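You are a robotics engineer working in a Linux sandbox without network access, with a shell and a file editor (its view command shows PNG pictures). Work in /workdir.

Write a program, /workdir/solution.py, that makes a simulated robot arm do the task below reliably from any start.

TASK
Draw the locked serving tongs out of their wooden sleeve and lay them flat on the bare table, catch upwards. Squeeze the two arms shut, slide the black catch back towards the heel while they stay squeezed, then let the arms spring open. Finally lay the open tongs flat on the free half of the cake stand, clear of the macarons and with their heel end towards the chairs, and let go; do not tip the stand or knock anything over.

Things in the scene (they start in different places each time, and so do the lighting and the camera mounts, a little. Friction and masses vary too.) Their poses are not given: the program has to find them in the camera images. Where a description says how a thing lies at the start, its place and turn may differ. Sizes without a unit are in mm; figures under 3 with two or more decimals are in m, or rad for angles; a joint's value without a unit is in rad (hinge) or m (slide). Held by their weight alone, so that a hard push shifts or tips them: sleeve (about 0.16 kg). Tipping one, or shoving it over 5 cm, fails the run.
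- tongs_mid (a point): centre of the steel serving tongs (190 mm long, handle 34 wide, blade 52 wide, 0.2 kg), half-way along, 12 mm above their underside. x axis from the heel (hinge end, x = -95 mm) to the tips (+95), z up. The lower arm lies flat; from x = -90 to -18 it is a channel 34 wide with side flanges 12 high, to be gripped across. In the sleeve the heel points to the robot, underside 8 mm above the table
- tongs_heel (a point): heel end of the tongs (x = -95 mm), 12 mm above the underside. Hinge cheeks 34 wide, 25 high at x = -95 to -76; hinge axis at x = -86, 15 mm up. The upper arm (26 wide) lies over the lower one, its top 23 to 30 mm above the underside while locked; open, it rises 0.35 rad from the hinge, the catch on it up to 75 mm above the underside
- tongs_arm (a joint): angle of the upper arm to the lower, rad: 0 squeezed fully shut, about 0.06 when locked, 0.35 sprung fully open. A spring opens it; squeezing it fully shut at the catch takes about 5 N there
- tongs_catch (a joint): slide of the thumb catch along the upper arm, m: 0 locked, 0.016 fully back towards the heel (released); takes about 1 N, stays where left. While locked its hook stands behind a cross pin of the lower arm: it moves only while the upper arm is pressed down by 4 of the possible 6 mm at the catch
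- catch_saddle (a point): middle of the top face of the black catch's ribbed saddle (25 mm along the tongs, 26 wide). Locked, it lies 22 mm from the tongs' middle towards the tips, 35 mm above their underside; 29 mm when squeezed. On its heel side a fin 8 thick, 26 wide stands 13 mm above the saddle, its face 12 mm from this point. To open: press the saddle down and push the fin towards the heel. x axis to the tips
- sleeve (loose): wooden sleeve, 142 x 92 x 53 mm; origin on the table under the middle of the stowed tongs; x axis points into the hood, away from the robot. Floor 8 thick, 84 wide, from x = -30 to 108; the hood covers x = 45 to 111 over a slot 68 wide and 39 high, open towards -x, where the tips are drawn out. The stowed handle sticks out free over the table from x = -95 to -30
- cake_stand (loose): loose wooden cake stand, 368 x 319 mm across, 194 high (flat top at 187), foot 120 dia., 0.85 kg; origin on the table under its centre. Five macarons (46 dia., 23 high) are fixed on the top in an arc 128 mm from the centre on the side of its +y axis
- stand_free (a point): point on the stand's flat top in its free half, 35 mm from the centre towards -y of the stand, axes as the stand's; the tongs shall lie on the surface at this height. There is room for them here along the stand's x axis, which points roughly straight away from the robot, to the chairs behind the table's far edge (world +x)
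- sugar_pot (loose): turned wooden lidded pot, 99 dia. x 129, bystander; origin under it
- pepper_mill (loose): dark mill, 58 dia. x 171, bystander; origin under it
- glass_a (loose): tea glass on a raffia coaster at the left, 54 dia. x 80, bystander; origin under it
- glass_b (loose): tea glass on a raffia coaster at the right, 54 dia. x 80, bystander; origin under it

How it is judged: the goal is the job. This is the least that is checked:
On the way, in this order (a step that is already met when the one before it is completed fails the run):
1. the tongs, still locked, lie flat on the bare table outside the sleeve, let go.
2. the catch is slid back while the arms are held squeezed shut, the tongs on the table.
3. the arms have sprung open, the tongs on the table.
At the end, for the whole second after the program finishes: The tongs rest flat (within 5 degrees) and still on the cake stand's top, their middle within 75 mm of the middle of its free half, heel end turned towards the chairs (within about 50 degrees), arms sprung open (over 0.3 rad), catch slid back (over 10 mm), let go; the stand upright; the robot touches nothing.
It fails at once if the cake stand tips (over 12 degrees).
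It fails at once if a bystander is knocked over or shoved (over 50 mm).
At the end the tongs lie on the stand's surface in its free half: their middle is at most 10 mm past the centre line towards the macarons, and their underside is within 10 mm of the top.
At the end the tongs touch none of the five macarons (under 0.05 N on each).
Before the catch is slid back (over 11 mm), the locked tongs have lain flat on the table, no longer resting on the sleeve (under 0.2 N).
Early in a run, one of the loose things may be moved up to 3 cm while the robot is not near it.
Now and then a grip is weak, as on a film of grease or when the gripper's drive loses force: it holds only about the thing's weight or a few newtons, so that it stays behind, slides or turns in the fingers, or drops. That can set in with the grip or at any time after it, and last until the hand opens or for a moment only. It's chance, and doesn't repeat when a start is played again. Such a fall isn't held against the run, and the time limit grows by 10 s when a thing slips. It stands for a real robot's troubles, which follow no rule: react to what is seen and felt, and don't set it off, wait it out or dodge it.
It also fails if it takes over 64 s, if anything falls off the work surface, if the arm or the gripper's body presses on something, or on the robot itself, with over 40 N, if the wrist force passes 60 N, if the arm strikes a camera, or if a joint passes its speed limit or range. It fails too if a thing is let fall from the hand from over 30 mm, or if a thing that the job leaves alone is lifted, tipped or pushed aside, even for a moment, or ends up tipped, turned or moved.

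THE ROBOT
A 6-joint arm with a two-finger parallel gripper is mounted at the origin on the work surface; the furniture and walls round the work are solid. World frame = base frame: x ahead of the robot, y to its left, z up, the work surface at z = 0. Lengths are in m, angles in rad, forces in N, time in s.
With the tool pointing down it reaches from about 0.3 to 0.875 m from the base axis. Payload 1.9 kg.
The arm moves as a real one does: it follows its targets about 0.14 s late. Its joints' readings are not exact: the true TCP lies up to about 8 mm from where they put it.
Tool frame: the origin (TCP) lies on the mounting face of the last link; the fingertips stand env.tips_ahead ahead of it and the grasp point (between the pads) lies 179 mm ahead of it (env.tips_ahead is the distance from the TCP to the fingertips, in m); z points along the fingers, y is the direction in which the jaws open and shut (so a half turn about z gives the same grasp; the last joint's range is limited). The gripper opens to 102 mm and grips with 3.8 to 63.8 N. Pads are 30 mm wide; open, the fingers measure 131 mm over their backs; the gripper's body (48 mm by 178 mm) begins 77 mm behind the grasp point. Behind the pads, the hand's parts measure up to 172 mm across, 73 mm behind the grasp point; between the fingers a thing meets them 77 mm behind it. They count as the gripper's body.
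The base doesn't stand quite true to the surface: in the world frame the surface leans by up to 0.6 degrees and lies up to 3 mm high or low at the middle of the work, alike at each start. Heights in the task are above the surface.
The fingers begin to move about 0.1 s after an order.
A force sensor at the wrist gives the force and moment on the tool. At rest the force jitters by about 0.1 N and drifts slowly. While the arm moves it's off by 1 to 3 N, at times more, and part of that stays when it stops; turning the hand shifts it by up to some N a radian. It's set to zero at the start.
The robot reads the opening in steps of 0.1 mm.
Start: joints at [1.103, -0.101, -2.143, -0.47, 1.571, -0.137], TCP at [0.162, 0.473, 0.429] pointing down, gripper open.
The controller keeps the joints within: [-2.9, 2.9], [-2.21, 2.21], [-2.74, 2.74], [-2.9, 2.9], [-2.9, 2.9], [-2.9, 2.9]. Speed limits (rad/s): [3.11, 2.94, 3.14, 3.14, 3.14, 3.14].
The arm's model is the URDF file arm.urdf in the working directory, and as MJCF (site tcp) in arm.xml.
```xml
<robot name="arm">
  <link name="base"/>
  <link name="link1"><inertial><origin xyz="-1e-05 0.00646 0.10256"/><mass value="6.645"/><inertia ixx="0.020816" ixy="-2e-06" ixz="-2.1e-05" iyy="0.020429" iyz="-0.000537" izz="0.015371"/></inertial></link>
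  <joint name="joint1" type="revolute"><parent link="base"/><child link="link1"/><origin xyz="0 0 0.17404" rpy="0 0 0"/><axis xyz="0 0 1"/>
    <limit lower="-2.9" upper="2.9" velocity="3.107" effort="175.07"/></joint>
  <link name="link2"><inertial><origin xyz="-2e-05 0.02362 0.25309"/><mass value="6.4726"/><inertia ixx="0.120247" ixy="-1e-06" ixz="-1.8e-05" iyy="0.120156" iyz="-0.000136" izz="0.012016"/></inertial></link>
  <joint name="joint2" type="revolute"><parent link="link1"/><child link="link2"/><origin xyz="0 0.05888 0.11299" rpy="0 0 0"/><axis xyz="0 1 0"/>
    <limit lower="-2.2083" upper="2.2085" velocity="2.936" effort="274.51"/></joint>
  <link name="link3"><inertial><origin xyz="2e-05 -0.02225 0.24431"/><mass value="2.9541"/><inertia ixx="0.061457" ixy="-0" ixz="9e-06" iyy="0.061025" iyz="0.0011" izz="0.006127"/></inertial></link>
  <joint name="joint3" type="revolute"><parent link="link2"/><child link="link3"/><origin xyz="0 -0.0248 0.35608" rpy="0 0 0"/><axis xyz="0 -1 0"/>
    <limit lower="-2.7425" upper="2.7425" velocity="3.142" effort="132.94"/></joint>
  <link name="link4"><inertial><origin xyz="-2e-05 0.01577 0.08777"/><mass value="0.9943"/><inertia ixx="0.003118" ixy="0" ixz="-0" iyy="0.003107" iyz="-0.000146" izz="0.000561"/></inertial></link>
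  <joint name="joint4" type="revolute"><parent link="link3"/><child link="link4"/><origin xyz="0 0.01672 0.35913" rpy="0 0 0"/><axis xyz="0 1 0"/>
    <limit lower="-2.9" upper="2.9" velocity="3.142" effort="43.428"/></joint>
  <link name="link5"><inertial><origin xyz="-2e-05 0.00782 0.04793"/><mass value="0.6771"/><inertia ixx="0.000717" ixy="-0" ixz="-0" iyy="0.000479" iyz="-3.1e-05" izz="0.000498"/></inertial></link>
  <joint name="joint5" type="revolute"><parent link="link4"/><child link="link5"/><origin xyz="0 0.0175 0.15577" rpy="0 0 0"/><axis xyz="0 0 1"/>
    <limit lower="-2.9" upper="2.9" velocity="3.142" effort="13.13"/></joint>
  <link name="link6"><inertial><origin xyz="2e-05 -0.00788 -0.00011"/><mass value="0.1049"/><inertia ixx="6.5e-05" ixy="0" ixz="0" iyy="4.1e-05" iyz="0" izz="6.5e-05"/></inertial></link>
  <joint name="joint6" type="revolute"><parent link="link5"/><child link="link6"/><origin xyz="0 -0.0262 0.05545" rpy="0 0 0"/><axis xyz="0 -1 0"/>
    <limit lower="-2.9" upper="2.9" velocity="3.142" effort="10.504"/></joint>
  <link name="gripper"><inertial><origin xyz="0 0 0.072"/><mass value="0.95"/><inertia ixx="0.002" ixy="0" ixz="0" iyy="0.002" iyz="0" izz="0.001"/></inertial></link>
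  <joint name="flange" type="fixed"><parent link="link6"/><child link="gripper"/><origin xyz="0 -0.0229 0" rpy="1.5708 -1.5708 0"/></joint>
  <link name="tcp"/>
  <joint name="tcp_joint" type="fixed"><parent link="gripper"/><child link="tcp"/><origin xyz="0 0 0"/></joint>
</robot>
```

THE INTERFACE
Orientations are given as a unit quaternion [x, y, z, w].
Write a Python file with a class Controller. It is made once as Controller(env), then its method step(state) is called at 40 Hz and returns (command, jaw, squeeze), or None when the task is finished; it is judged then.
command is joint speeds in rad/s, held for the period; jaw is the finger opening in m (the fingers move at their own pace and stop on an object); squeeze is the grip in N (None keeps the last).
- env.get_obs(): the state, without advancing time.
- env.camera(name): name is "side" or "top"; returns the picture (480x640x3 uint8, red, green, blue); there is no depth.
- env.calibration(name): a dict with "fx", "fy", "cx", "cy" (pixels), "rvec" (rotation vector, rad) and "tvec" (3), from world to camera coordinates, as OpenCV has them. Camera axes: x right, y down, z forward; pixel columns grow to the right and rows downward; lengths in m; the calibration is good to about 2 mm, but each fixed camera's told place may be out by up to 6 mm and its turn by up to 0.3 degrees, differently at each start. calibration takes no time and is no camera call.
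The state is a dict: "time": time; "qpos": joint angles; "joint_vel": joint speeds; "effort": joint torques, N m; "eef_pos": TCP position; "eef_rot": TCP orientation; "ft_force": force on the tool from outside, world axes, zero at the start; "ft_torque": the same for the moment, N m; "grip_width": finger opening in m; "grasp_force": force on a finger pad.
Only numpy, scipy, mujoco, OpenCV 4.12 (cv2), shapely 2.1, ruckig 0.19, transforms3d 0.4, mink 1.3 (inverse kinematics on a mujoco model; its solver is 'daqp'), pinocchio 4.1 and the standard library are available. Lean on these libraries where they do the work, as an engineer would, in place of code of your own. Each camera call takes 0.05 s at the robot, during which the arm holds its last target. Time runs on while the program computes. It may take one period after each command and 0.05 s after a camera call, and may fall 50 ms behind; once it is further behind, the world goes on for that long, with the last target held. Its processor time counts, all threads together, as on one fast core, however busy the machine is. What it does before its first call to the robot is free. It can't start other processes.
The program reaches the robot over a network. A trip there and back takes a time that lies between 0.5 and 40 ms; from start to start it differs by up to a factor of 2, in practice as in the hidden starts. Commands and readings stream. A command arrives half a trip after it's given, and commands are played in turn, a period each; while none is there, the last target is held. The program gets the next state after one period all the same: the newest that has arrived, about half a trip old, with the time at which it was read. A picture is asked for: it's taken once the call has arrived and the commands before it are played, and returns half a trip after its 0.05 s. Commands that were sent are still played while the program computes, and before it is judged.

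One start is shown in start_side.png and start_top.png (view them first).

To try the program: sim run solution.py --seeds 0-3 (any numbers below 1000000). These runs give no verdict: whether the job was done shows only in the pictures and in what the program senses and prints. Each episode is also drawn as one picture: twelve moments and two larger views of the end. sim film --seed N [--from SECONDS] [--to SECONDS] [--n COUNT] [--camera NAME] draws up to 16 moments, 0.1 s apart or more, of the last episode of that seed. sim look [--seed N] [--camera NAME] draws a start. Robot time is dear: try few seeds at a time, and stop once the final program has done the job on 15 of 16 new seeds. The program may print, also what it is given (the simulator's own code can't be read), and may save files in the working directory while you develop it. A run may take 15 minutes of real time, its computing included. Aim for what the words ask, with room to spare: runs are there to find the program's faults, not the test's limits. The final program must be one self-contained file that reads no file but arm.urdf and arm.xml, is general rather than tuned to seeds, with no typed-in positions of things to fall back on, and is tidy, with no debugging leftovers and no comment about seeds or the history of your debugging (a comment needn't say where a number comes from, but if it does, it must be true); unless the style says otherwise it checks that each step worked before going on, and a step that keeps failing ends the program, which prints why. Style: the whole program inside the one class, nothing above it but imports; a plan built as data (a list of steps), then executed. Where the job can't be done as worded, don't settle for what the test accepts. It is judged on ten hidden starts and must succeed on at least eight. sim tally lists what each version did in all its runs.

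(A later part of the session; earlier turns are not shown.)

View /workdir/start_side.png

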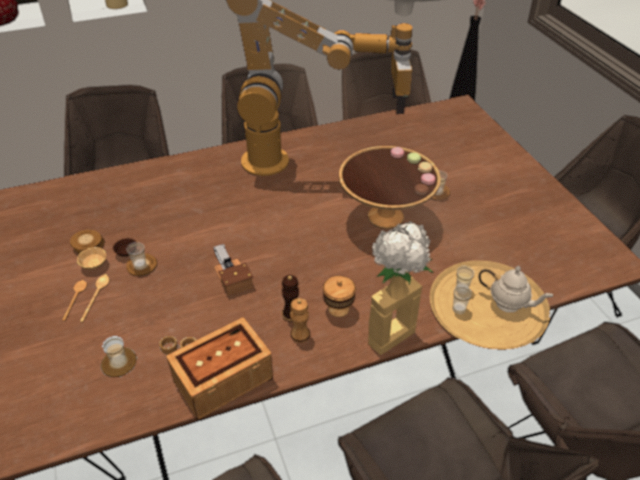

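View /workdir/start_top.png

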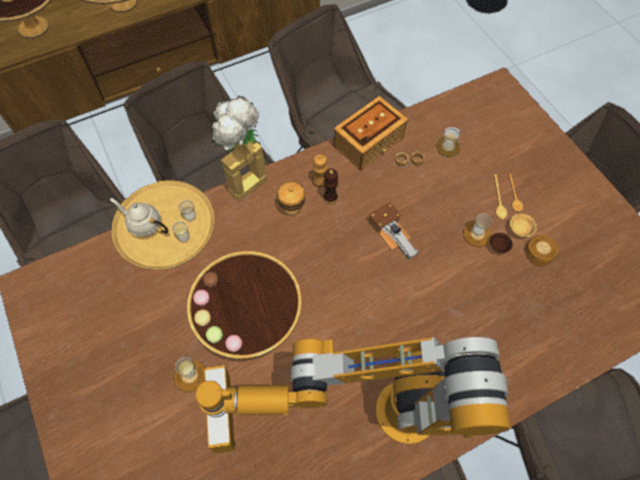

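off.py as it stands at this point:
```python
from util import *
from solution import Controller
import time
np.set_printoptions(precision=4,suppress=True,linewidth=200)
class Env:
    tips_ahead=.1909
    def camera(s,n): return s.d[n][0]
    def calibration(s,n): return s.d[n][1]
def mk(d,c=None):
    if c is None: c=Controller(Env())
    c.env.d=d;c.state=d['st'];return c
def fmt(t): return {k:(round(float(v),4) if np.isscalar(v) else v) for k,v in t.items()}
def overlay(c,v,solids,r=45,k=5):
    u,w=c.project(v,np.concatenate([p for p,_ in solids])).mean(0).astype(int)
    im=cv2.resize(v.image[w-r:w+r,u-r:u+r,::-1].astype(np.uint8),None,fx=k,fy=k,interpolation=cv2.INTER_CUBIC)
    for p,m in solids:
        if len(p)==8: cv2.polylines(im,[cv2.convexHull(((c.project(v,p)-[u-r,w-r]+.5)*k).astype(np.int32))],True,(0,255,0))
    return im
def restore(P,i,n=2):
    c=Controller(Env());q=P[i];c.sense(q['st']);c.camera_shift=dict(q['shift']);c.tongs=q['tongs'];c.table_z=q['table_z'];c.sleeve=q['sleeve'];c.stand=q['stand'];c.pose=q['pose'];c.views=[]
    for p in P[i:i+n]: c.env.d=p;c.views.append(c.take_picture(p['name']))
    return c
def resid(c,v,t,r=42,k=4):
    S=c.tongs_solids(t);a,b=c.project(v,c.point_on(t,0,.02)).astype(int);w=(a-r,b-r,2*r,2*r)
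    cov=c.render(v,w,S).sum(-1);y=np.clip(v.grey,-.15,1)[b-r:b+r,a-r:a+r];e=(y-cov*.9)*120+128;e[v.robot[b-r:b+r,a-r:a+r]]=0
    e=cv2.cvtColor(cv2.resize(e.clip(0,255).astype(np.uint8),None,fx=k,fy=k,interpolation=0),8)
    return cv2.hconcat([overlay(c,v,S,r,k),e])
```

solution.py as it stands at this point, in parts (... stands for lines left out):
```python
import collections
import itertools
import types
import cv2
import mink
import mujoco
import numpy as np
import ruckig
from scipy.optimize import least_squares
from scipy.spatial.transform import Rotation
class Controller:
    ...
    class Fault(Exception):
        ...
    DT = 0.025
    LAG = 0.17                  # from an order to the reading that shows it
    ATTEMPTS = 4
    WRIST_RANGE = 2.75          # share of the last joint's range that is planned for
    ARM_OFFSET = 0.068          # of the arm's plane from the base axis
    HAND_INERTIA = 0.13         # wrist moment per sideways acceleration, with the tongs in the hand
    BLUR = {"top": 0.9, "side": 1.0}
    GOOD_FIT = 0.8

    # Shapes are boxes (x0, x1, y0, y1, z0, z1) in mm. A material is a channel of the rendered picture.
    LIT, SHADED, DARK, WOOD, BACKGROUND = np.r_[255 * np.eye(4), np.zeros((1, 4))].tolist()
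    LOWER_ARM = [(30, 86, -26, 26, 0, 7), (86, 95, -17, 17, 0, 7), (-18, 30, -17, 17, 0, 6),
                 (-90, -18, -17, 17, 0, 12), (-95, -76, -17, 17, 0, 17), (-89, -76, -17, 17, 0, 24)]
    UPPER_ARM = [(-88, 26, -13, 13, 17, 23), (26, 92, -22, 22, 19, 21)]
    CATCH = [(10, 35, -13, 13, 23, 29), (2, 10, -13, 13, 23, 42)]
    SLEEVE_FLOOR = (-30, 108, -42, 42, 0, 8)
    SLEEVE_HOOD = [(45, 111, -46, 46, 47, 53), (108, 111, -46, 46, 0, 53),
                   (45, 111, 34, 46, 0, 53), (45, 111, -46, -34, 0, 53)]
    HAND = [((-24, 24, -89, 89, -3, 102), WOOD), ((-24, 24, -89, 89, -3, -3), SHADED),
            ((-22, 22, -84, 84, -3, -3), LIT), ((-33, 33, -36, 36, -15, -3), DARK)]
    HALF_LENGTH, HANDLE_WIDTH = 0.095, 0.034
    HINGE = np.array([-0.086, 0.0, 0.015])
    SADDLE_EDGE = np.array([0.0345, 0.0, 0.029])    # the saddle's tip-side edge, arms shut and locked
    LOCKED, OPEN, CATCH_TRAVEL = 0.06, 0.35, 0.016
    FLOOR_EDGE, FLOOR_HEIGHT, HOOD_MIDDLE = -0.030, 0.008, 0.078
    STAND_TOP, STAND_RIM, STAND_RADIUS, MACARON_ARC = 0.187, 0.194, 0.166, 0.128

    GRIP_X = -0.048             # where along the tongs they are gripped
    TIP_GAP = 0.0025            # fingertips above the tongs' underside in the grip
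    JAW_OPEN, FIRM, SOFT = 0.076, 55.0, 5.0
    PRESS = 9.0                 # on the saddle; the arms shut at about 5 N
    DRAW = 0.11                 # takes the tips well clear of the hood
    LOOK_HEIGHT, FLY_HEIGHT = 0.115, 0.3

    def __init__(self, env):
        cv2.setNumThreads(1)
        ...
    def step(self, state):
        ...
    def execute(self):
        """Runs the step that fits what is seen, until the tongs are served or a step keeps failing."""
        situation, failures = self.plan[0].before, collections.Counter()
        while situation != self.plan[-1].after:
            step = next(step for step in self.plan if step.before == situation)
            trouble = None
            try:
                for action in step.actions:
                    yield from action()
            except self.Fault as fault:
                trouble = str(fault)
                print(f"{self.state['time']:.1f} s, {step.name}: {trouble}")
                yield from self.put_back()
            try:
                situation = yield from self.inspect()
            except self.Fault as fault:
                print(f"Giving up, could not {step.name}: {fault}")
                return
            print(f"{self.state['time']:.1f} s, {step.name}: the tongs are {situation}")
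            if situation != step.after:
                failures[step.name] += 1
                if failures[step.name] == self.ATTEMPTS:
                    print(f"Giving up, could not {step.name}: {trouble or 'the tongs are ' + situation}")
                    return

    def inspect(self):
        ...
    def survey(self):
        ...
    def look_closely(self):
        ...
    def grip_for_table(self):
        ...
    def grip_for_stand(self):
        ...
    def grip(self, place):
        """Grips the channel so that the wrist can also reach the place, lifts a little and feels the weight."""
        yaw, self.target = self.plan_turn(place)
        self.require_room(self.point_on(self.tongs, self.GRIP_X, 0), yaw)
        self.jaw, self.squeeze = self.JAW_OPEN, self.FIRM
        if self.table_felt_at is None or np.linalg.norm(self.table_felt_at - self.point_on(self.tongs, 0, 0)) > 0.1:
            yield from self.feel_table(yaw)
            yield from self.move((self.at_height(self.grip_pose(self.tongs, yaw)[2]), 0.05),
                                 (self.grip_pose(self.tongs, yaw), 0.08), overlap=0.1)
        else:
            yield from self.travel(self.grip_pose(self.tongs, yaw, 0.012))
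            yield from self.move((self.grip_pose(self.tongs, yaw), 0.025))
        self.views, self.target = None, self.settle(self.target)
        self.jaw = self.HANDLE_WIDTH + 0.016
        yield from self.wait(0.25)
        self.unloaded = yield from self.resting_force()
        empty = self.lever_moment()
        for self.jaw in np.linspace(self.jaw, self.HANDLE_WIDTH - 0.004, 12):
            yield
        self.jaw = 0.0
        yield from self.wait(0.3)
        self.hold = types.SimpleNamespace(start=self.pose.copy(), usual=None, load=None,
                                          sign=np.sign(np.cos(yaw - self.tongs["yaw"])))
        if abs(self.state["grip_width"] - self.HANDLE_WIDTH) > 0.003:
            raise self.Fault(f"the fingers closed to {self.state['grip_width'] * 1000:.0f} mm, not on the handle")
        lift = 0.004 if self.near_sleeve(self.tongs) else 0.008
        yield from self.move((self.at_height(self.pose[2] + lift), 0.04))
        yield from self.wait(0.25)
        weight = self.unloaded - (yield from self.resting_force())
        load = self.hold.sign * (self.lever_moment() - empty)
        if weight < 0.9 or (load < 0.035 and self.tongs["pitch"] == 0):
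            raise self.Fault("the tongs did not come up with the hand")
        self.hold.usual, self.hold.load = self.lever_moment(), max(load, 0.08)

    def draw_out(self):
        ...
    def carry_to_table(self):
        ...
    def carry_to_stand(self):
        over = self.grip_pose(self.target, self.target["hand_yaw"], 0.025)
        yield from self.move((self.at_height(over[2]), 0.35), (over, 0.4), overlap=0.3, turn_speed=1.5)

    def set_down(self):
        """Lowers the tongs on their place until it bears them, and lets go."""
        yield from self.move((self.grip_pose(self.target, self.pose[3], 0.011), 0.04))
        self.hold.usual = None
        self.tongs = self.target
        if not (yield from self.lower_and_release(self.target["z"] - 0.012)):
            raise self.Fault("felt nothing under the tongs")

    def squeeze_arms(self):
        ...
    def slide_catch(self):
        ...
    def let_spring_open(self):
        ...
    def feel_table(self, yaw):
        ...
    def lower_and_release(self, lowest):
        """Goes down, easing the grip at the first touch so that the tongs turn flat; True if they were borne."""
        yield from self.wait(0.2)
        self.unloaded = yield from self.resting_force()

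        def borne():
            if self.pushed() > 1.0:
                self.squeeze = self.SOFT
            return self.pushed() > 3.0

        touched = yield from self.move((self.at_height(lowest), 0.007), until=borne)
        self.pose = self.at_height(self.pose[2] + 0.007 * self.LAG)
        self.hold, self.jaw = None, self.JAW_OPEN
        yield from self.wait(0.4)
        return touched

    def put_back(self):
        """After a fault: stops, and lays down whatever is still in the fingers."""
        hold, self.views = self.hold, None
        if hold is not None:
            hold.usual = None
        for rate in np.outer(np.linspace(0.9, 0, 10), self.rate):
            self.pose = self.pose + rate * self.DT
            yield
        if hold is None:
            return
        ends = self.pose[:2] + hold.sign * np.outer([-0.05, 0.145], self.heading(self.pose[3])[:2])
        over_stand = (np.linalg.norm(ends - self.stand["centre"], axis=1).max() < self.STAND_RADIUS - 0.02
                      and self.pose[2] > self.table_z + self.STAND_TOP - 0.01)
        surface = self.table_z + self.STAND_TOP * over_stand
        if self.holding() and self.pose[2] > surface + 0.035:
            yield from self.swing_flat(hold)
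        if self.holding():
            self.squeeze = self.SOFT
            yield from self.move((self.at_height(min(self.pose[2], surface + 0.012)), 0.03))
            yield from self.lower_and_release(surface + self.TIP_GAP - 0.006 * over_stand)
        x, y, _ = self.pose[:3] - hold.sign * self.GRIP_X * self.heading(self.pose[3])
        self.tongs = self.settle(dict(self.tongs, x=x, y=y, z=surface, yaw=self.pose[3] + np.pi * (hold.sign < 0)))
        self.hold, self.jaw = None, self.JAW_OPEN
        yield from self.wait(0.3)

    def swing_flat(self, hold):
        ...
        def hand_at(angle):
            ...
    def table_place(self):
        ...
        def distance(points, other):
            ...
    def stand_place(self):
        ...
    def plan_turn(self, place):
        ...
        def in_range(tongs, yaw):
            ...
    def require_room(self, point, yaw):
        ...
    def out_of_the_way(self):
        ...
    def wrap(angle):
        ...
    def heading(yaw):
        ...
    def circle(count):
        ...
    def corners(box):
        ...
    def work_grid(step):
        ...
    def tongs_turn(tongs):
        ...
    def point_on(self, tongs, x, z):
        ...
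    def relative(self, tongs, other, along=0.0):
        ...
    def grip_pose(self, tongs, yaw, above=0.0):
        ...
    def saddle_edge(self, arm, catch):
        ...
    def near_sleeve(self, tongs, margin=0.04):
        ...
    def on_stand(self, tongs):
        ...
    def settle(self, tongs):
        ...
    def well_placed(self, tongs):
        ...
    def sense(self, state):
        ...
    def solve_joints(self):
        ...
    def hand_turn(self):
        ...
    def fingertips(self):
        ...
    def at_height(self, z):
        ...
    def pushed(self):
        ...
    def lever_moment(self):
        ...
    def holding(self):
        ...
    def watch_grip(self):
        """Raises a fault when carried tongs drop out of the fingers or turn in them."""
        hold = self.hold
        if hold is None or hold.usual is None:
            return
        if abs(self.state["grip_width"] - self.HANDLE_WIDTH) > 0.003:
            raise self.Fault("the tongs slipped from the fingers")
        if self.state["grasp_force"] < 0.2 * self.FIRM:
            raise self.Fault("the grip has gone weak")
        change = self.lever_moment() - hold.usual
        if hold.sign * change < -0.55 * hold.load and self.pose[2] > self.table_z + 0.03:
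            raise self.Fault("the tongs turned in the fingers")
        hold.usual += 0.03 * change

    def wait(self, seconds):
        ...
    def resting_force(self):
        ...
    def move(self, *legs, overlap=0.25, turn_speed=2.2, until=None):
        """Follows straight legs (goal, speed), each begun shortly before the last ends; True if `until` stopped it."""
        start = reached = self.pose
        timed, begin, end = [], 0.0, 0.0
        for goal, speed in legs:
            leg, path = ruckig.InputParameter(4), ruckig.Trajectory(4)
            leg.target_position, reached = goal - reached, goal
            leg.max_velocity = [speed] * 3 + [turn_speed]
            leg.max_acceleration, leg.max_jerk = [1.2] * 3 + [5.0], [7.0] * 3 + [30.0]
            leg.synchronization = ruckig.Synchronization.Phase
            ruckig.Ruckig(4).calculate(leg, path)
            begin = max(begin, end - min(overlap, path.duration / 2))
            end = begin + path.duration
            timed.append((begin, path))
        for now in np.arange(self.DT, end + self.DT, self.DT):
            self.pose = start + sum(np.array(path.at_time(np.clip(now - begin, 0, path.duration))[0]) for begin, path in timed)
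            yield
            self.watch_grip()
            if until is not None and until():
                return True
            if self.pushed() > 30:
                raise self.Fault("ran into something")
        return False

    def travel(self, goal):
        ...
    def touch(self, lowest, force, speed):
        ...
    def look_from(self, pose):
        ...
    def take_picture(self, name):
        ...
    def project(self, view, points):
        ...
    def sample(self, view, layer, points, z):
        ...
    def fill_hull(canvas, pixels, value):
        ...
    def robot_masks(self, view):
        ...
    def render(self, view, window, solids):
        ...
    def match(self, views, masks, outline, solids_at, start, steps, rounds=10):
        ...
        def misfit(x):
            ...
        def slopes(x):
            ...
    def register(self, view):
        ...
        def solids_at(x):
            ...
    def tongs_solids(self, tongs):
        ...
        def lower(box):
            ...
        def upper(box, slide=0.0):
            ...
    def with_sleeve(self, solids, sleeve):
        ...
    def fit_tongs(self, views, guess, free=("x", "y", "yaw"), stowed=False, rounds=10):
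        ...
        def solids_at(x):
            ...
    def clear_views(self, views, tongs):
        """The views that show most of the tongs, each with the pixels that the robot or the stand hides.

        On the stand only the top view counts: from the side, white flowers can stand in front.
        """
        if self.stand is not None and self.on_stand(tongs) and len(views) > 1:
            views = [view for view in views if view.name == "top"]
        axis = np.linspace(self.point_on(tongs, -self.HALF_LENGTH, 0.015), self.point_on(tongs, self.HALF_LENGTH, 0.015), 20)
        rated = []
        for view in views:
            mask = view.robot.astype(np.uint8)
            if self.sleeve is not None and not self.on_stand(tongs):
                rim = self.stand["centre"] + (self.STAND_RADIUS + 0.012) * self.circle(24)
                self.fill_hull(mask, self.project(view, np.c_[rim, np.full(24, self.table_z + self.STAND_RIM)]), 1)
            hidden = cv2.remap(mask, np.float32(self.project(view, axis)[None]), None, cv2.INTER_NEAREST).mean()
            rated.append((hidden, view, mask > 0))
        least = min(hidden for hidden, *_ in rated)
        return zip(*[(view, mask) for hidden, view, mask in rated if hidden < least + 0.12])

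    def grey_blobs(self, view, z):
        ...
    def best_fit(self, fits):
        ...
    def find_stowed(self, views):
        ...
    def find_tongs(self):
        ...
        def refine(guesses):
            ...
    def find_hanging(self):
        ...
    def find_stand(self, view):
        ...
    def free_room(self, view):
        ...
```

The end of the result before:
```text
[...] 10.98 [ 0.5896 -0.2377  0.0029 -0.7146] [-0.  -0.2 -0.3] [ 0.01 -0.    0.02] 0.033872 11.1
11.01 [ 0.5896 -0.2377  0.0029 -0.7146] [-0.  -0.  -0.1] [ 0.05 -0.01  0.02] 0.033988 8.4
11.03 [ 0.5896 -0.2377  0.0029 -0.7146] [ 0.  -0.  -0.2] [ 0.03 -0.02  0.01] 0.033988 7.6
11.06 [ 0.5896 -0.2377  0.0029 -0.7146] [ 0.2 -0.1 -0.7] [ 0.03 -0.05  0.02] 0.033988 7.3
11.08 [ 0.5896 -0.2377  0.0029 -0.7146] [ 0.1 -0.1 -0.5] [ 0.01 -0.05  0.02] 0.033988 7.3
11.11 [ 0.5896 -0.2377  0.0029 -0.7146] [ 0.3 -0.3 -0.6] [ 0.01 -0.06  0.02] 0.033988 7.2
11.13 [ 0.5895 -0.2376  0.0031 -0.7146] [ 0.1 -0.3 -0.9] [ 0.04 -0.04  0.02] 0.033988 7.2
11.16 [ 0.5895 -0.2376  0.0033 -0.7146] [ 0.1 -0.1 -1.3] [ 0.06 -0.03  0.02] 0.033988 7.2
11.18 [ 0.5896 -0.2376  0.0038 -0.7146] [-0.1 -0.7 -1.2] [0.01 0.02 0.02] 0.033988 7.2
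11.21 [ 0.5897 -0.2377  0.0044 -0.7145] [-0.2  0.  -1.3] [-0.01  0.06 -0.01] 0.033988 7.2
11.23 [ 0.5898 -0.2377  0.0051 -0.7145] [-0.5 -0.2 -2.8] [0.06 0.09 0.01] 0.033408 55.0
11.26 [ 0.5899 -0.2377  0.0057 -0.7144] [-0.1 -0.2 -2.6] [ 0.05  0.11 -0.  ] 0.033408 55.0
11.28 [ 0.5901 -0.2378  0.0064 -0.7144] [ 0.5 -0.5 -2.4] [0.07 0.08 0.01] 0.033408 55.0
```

```bash
cd /workdir; python - <<'E'
s=open('solution.py').read()
def rep(a,b):
    global s
    assert s.count(a)==1,a
    s=s.replace(a,b)
rep("GRIP_X = -0.048 ","GRIP_X = -0.052 ")
rep("JAW_OPEN, FIRM, SOFT = 0.076, 55.0, 5.0","JAW_OPEN = 0.076\n    FIRM, EASY, SOFT = 55.0, 28.0, 5.0      # squeezes: to carry, to set down, to let the tongs turn")
rep('''                yield from self.put_back()
            try:
''','''            try:
                if trouble:
                    yield from self.put_back()
''')
rep('self.target["hand_yaw"], 0.025)','self.target["hand_yaw"], 0.04)')
rep('''        yield from self.move((self.grip_pose(self.target, self.pose[3], 0.011), 0.04))
        self.hold.usual = None
''','''        self.hold.usual, self.squeeze = None, self.EASY
        yield from self.move((self.grip_pose(self.target, self.pose[3], 0.011), 0.06))
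''')
rep("self.pose[2] + 0.007 * self.LAG)","self.pose[2] + 0.007 * self.LAG + 0.0007)")
rep("usual=None, load=None,","usual=None, load=None, weak_for=0.0,")
a=s.index("        if self.holding() and self.pose[2] > surface + 0.035:");b=s.index("        self.hold, self.jaw = None, self.JAW_OPEN\n        yield from self.wait(0.3)")
s=s[:a]+'''        if self.holding() and not over_stand and self.pose[2] > surface + 0.035:
            yield from self.swing_flat(hold)
        x, y, _ = self.pose[:3] - hold.sign * self.GRIP_X * self.heading(self.pose[3])
        self.tongs = self.settle(dict(self.tongs, x=x, y=y, z=surface, yaw=self.pose[3] + np.pi * (hold.sign < 0)))
        if self.holding():
            lowest = self.grip_pose(self.tongs, self.pose[3])[2] - 0.006 * over_stand
            self.squeeze = self.SOFT
            yield from self.move((self.at_height(min(self.pose[2], lowest + 0.012 + 0.006 * over_stand)), 0.04))
            yield from self.lower_and_release(lowest)
'''+s[b:]
a=s.index('''        if self.state["grasp_force"] < 0.2''');b=s.index("        hold.usual += 0.03")
s=s[:a]+'''        high = self.pose[2] > self.table_z + 0.03
        hold.weak_for = hold.weak_for + self.DT if self.state["grasp_force"] < 0.8 * self.FIRM else 0.0
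        if hold.weak_for > (0.0 if high else 0.4):
            raise self.Fault("the grip has gone weak")
        change = self.lever_moment() - hold.usual
        if high and abs(change) > 0.5 * hold.load:
            raise self.Fault("the tongs turned in the fingers")
'''+s[b:]
rep('''"""Raises a fault when carried tongs drop out of the fingers or turn in them."""''','''"""Raises a fault when the grip fails. Just above the table a brief slip does no harm and is let pass."""''')
rep('''                raise self.Fault("ran into something")''','''                self.pose, self.rate = np.r_[self.fingertips()[:3] + [0, 0, 0.002], self.pose[3]], np.zeros(4)
                raise self.Fault("ran into something")''')
rep("hidden < least + 0.12","hidden < least + 0.22")
open('solution.py','w').write(s)
E
cat > t10.py <<'E'
from off import *
for f in sorted(glob.glob('runs/*'))[-12:]:
    L,P,N=pickle.load(open(f,'rb'));o=[]
    idx=[i for i in range(3,len(P)-1) if P[i]['name']=='top']
    for i in idx:
        c=restore(P,i);t=c.find_tongs()
        if t is None or c.near_sleeve(t) and t['arm']<.1: continue
        u=c.fit_tongs(c.views,t,('x','y','yaw','arm','catch'))
        o.append('%s %.2f a%.2f c%.1f'%('S' if c.on_stand(t) else 'T',t['score'],u['arm'],u['catch']*1e3))
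        if t['arm']>.1:
            u=c.fit_tongs(c.views,dict(t,catch=.004),('catch',));o[-1]+='/%.1f'%(u['catch']*1e3)
    print(' | '.join(o))
E
python t10.py
```

```text
T 0.95 a0.04 c2.6 | T 0.93 a0.33 c15.8/5.5 | S 0.89 a0.34 c16.3/12.7
T 0.95 a0.04 c4.4 | T 0.92 a0.33 c9.4/5.8 | S 0.92 a0.37 c9.6/9.6
T 0.96 a0.05 c0.2 | T 0.94 a0.34 c12.4/8.1 | S 0.92 a0.36 c8.5/9.6
T 0.95 a0.05 c4.2 | T 0.94 a0.33 c13.9/11.4 | S 0.92 a0.38 c13.9/16.6
T 0.96 a0.05 c1.6 | T 0.95 a0.34 c14.2/11.0 | S 0.94 a0.41 c8.7/12.5
T 0.95 a0.03 c1.3 | T 0.92 a0.33 c12.1/11.4 | S 0.94 a0.47 c-2.4/13.3
T 0.97 a0.06 c0.1 | T 0.95 a0.33 c14.2/12.1 | S 0.93 a0.35 c8.5/9.2
T 0.96 a0.05 c4.4 | T 0.94 a0.33 c13.8/9.6 | S 0.92 a0.35 c11.6/10.3
T 0.95 a0.04 c0.6 | T 0.94 a0.34 c11.5/9.6 | S 0.93 a0.35 c16.0/12.9
T 0.95 a0.03 c0.1 | T 0.92 a0.33 c7.6/4.3 | T 0.93 a0.33 c11.5/10.1 | S 0.93 a0.35 c16.0/15.6
T 0.96 a0.05 c2.7 | T 0.94 a0.33 c15.4/13.7 | S 0.93 a0.38 c12.1/12.0
T 0.95 a0.05 c1.7 | T 0.94 a0.33 c10.9/10.1 | T 0.94 a0.34 c10.2/9.6 | S 0.91 a0.36 c11.6/11.3
```

```bash
cd /workdir; cat > t11.py <<'E'
from off import *
from scipy.spatial.transform import Rotation as Rot
S={0:[],1:[]}
for f in sorted(glob.glob('runs/*'))[-16:]:
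    L,P,N=pickle.load(open(f,'rb'))
    for i in [i for i in range(3,len(P)-1) if P[i]['name']=='top']:
        c=restore(P,i);t=c.find_tongs()
        if t is None or c.on_stand(t) or abs(t['yaw']-1.57)>.2: continue
        X,Z=np.meshgrid(np.arange(-100,100,.25)/1e3,np.arange(70,-10,-.25)/1e3);p=np.stack([X,X*0,Z],-1)
        p=((p-c.HINGE)@Rot.from_euler('Y',-t['arm']).as_matrix().T+c.HINGE)@c.tongs_turn(t).T+[t['x'],t['y'],t['z']]
        v=c.views[1];S[int(t['arm']>.1)].append(cv2.remap(v.image,c.project(v,p).astype(np.float32),None,cv2.INTER_CUBIC))
out=[]
for k in S:
    m=np.mean(S[k],0);im=cv2.resize(np.clip(m*1.5,0,255).astype(np.uint8)[...,::-1],None,fx=2,fy=2)
    for x in (-14,2,18.5,34.5): cv2.line(im,(int((x+100)*8),0),(int((x+100)*8),640),(0,255,0))
    out.append(im);print(len(S[k]))
    pr=np.array([a[int((70-29)*4),:,2] for a in S[k]]);print([round(float(np.argmax(np.convolve(np.gradient(q[400:600]),np.ones(12),'same')))/4,1) for q in pr])
cv2.imwrite('z.png',cv2.vconcat(out))
E
python t11.py
```

View /workdir/z.png

```text
16
[35.5, 35.2, 36.5, 34.2, 34.8, 34.8, 35.2, 35.0, 36.2, 36.2, 35.5, 35.5, 38.2, 36.0, 35.0, 36.0]
18
[27.2, 27.2, 25.0, 34.8, 20.0, 19.0, 21.0, 21.8, 19.5, 19.0, 22.5, 18.5, 23.2, 20.2, 22.0, 21.0, 28.5, 22.8]
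```

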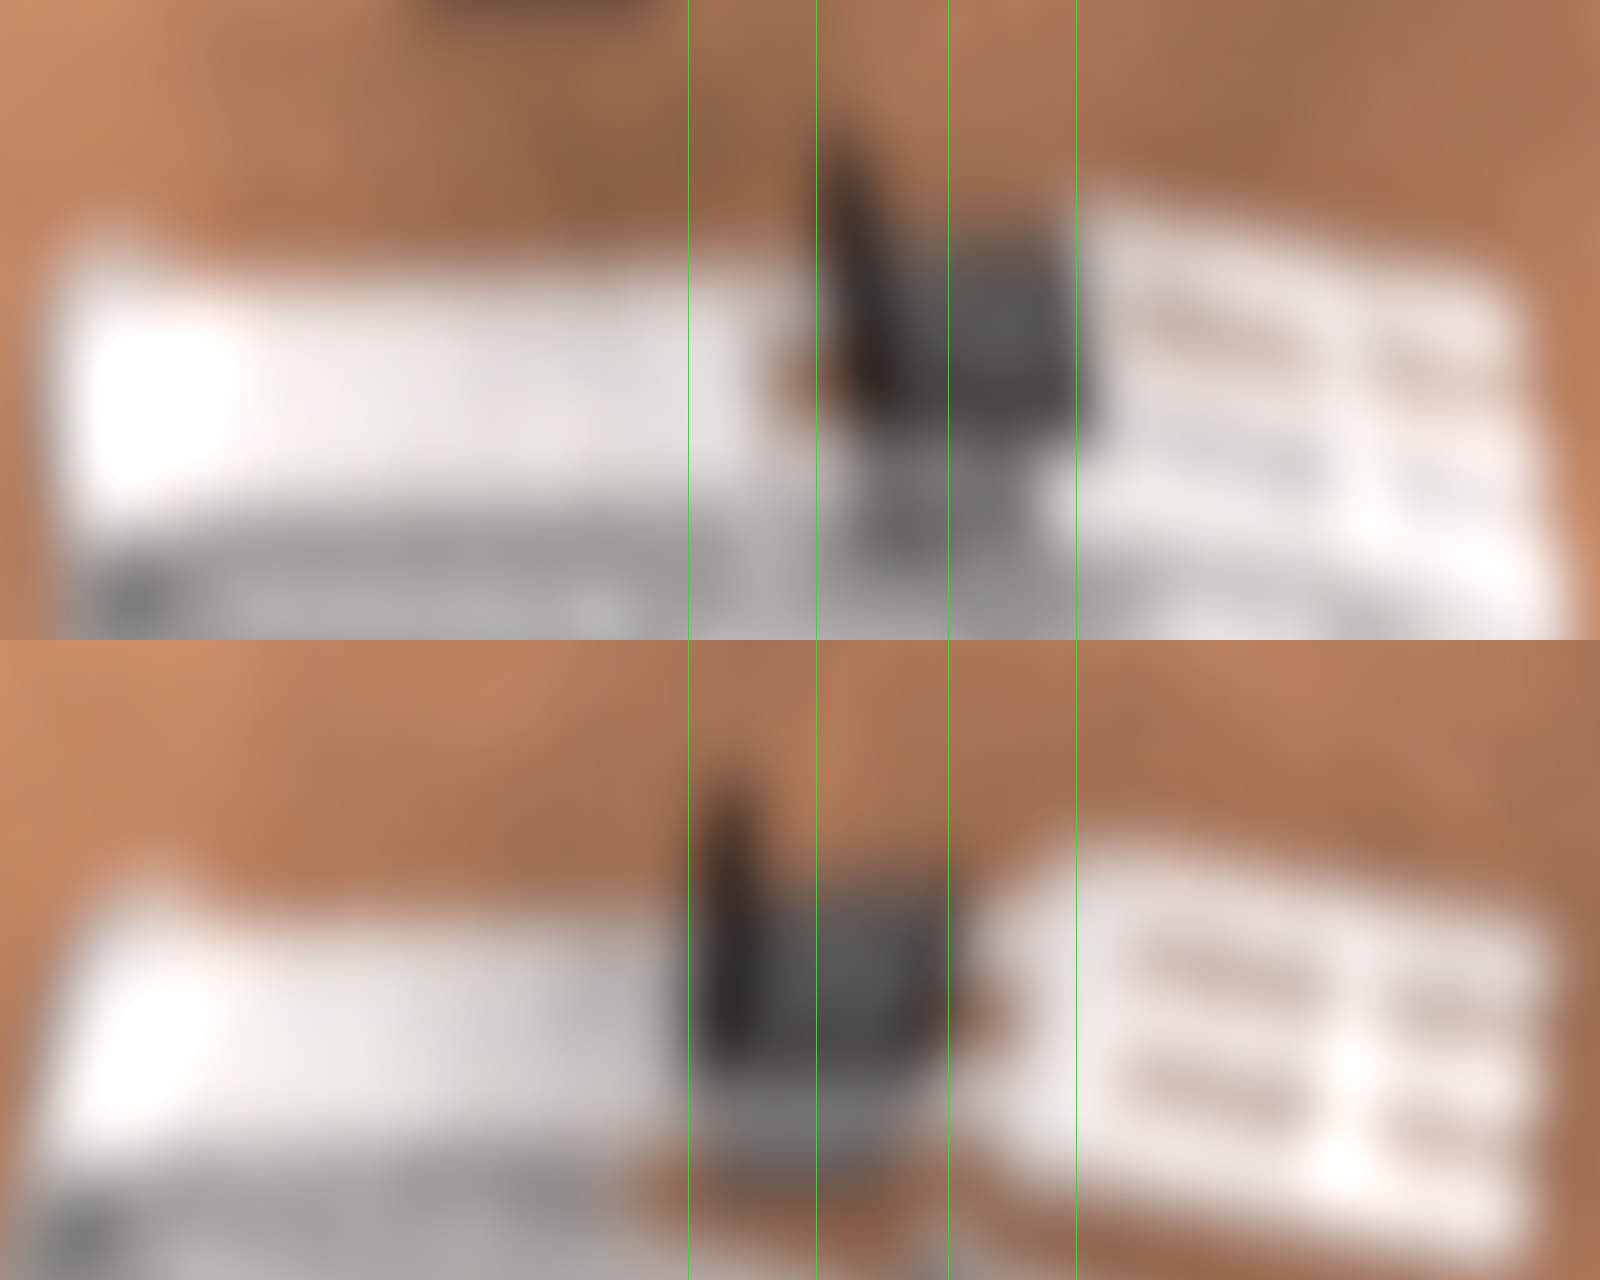

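```bash
cd /workdir; sed -i 's/(26, 92, -22, 22, 19, 21)\]/(28, 60, -22, 22, 18, 21), (60, 92, -22, 22, 12, 15)]/; s/\[(-88, 26, -13, 13, 17, 23)/[(-88, 28, -13, 13, 17, 23)/' solution.py; python t10.py | head -5; source mk.sh
O="s.tongs['arm']>.1"
mk A weak 99 "s.tongs['arm']<.1 and s.jaw==0"
mk B weak 99 "$O and s.pose[2]>.09"
mk C weak 99 "$O and s.pose[1]>s.stand['centre'][1]-.2"
mk F drop 0.25 "$O and s.pose[2]>.2 and s.pose[1]>s.hold.start[1]+.1"
i=24; for k in A B C F; do sim run inj_$k.py --seeds $i > o_$k.txt 2>&1; i=$((i+1)); done; cat o_[ABCF].txt | grep -v "reg "
```

```text
T 0.96 a0.06 c3.3 | T 0.94 a0.35 c16.0/7.9 | S 0.89 a0.35 c15.3/11.3
T 0.96 a0.06 c3.8 | T 0.94 a0.35 c11.1/4.0 | S 0.92 a0.37 c12.0/12.2
T 0.96 a0.07 c1.1 | T 0.95 a0.36 c14.0/6.6 | S 0.92 a0.37 c7.5/9.9
T 0.96 a0.07 c4.0 | T 0.96 a0.36 c14.9/12.0 | S 0.91 a0.40 c12.6/14.9
T 0.97 a0.07 c2.1 | T 0.96 a0.36 c14.1/11.4 | S 0.94 a0.40 c8.6/12.2
seed 24: ran (48.63 s, 0.37 s of it while the program computed)
  peaks (forces smoothed over 0.04 s; joint_speed as a share of its limit): {'wrist_N': 13.44, 'joint_speed': 0.72}
  printed:
    4.1 s, find the tongs and the stand: the tongs are stowed
       11.39 table -0.0076 (stereo 0.0000) x=0.5005 y=-0.3201 z=0.0004 yaw=0.0641 pitch=0.0 arm=0.06 catch=0.0 score=0.9386
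       12.94 INJECT [ 0.4486 -0.3234  0.0029  0.0598]
    13.6 s, draw the tongs out and lay them on the table: the tongs did not come up with the hand
       15.22 down False 0.0050 worst turn 0.00
       16.79 found x=0.4993 y=-0.323 z=0.0004 yaw=0.0684 pitch=0.0 arm=0.06 catch=0.0 score=0.9356 | off [-0.0014 -0.0026  0.0086]
    16.9 s, draw the tongs out and lay them on the table: the tongs are stowed
       19.95 load 0.109 stand centre=[0.55 0.15] yaw=-0.0069
       25.43 down True 0.0032 worst turn -0.17
       26.70 found x=0.3826 y=-0.2944 z=-0.0076 yaw=1.5653 pitch=0.0 arm=0.06 catch=0.0 score=0.9598 hand_yaw=1.5708 | off [-0.0044 -0.0026 -0.0055]
    26.9 s, draw the tongs out and lay them on the table: the tongs are locked
       32.14 shut: table -0.0078 (was -0.0076)
       37.04 found x=0.3824 y=-0.305 z=-0.0078 yaw=1.5693 pitch=0.0 arm=0.35 catch=0.016 score=0.9419 hand_yaw=1.5708 | off [-0.0036  0.0002  0.004 ]
    37.2 s, unlock the tongs: the tongs are open
       40.38 load 0.105 stand centre=[0.55 0.15] yaw=-0.0058
       45.88 down True 0.0043 worst turn -0.17
       47.15 found x=0.5483 y=0.1131 z=0.1792 yaw=3.1375 pitch=0.0 arm=0.35 catch=0.016 score=0.908 hand_yaw=-0.0058 | off [ 0.0014 -0.003   0.0017]
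    47.3 s, lay the tongs on the stand: the tongs are served
    /workdir/runs/r1799222679803074446.pkl
seed 24 drawn, picture: /workdir/pics/film_32_24.png
1 run
seed 25: ran (2.72 s, 0.11 s of it while the program computed)
  peaks (forces smoothed over 0.04 s; joint_speed as a share of its limit): {'wrist_N': 0.08, 'joint_speed': 0.01}
  printed:
    0.1 s, find the tongs and the stand: the tongs or the stand are not to be seen
    0.4 s, find the tongs and the stand: the tongs are unseen
    0.5 s, find the tongs and the stand: the tongs or the stand are not to be seen
    0.7 s, find the tongs and the stand: the tongs are unseen
    0.8 s, find the tongs and the stand: the tongs or the stand are not to be seen
    1.1 s, find the tongs and the stand: the tongs are unseen
    1.2 s, find the tongs and the stand: the tongs or the stand are not to be seen
    1.4 s, find the tongs and the stand: the tongs are unseen
    Giving up, could not find the tongs and the stand: the tongs or the stand are not to be seen
    /workdir/runs/r1799222767765541858.pkl
seed 25 drawn, picture: /workdir/pics/film_33_25.png
1 run
seed 26: ran (54.63 s, 0.57 s of it while the program computed)
  peaks (forces smoothed over 0.04 s; joint_speed as a share of its limit): {'wrist_N': 9.31, 'joint_speed': 0.72}
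  printed:
    4.1 s, find the tongs and the stand: the tongs are stowed
       8.83 table -0.0078 (stereo -0.0054) x=0.5936 y=-0.2766 z=0.0002 yaw=-0.0211 pitch=0.0 arm=0.06 catch=0.0 score=0.9318
       11.13 load 0.102 stand centre=[0.49  0.155] yaw=-0.0717
       16.56 down True 0.0041 worst turn -0.22
       17.83 found x=0.4722 y=-0.2753 z=-0.0078 yaw=1.5826 pitch=0.0 arm=0.06 catch=0.0 score=0.9674 hand_yaw=1.5708 | off [-0.0053 -0.0022  0.0118]
    18.1 s, draw the tongs out and lay them on the table: the tongs are locked
       23.43 shut: table -0.0083 (was -0.0078)
       28.33 found x=0.4728 y=-0.2856 z=-0.0083 yaw=1.5898 pitch=0.0 arm=0.35 catch=0.016 score=0.9499 hand_yaw=1.5708 | off [-0.0033 -0.0005  0.0073]
    28.5 s, unlock the tongs: the tongs are open
       31.64 load 0.087 stand centre=[0.5  0.15] yaw=-0.0681
       33.39 INJECT [ 0.5236 -0.0441  0.2212 -0.5712]
    33.5 s, lay the tongs on the stand: the tongs turned in the fingers
       35.99 hanging x=0.4738 y=-0.3312 z=0.1146 yaw=1.5898 pitch=1.6669 arm=0.35 catch=0.016 score=0.2834 hand_yaw=1.5708
       41.44 down True 0.0089 worst turn -0.56
       42.99 found x=0.4755 y=-0.3153 z=-0.0083 yaw=1.5838 pitch=0.0 arm=0.35 catch=0.016 score=0.951 hand_yaw=1.5708 | off [-0.0308 -0.0022 -0.006 ]
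    43.1 s, lay the tongs on the stand: the tongs are open
       46.49 load 0.091 stand centre=[0.5  0.15] yaw=-0.0682
       51.87 down True 0.0054 worst turn -0.16
       53.12 found x=0.5004 y=0.1131 z=0.1787 yaw=3.078 pitch=0.0 arm=0.35 catch=0.016 score=0.9353 hand_yaw=-0.0682 | off [-0.0029 -0.0032  0.0046]
    53.2 s, lay the tongs on the stand: the tongs are served
    /workdir/runs/r1799222787834857226.pkl
seed 26 drawn, picture: /workdir/pics/film_34_26.png
1 run
seed 27: ran (60.35 s, 0.96 s of it while the program computed)
  peaks (forces smoothed over 0.04 s; joint_speed as a share of its limit): {'wrist_N': 10.97, 'joint_speed': 0.73}
  printed:
    4.0 s, find the tongs and the stand: the tongs are stowed
       11.28 table -0.0070 (stereo 0.0000) x=0.5302 y=-0.2371 z=0.001 yaw=-0.546 pitch=0.0 arm=0.06 catch=0.0 score=0.9463
       13.45 load 0.087 stand centre=[0.555 0.305] yaw=0.2531
       19.07 down True 0.0042 worst turn -0.35
       20.35 found x=0.4214 y=-0.1918 z=-0.007 yaw=1.5622 pitch=0.0 arm=0.06 catch=0.0 score=0.9644 hand_yaw=1.5708 | off [-0.0018 -0.0014 -0.0086]
    20.6 s, draw the tongs out and lay them on the table: the tongs are locked
       25.85 shut: table -0.0071 (was -0.0070)
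       30.75 found x=0.4216 y=-0.2019 z=-0.0071 yaw=1.5624 pitch=0.0 arm=0.35 catch=0.016 score=0.9438 hand_yaw=1.5708 | off [-0.0031 -0.0003  0.0002]
    30.9 s, unlock the tongs: the tongs are open
    34.1 s, lay the tongs on the stand: the tongs did not come up with the hand
       36.19 down True 0.0052 worst turn 0.00
       37.77 found x=0.4234 y=-0.2031 z=-0.0071 yaw=1.5461 pitch=0.0 arm=0.35 catch=0.016 score=0.9536 hand_yaw=1.5708 | off [-0.0012 -0.0018 -0.0163]
    37.9 s, lay the tongs on the stand: the tongs are open
       41.02 load 0.080 stand centre=[0.55 0.31] yaw=0.2676
       42.29 INJECT [ 0.4583 -0.1516  0.2224 -1.2385]
    42.3 s, lay the tongs on the stand: the grip has gone weak
       44.94 found x=0.4703 y=-0.0448 z=-0.0071 yaw=2.1939 pitch=0.0 arm=0.35 catch=0.016 score=0.9557 hand_yaw=1.5708 | off [ 0.1594 -0.0429  0.6478]
    45.6 s, lay the tongs on the stand: the tongs are open
       50.26 table -0.0061 (stereo -0.0071) x=0.4703 y=-0.0448 z=-0.0061 yaw=2.1939 pitch=0.0 arm=0.35 catch=0.016 score=0.9554 hand_yaw=1.5708
       52.46 load 0.080 stand centre=[0.55 0.31] yaw=0.2679
       57.56 down True 0.0051 worst turn -0.26
       58.81 found x=0.5573 y=0.2752 z=0.1809 yaw=3.4116 pitch=0.0 arm=0.35 catch=0.016 score=0.927 hand_yaw=0.2679 | off [ 0.0021 -0.0045  0.0021]
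    58.9 s, lay the tongs on the stand: the tongs are served
    /workdir/runs/r1799222868240865314.pkl
seed 27 drawn, picture: /workdir/pics/film_35_27.png
1 run
```

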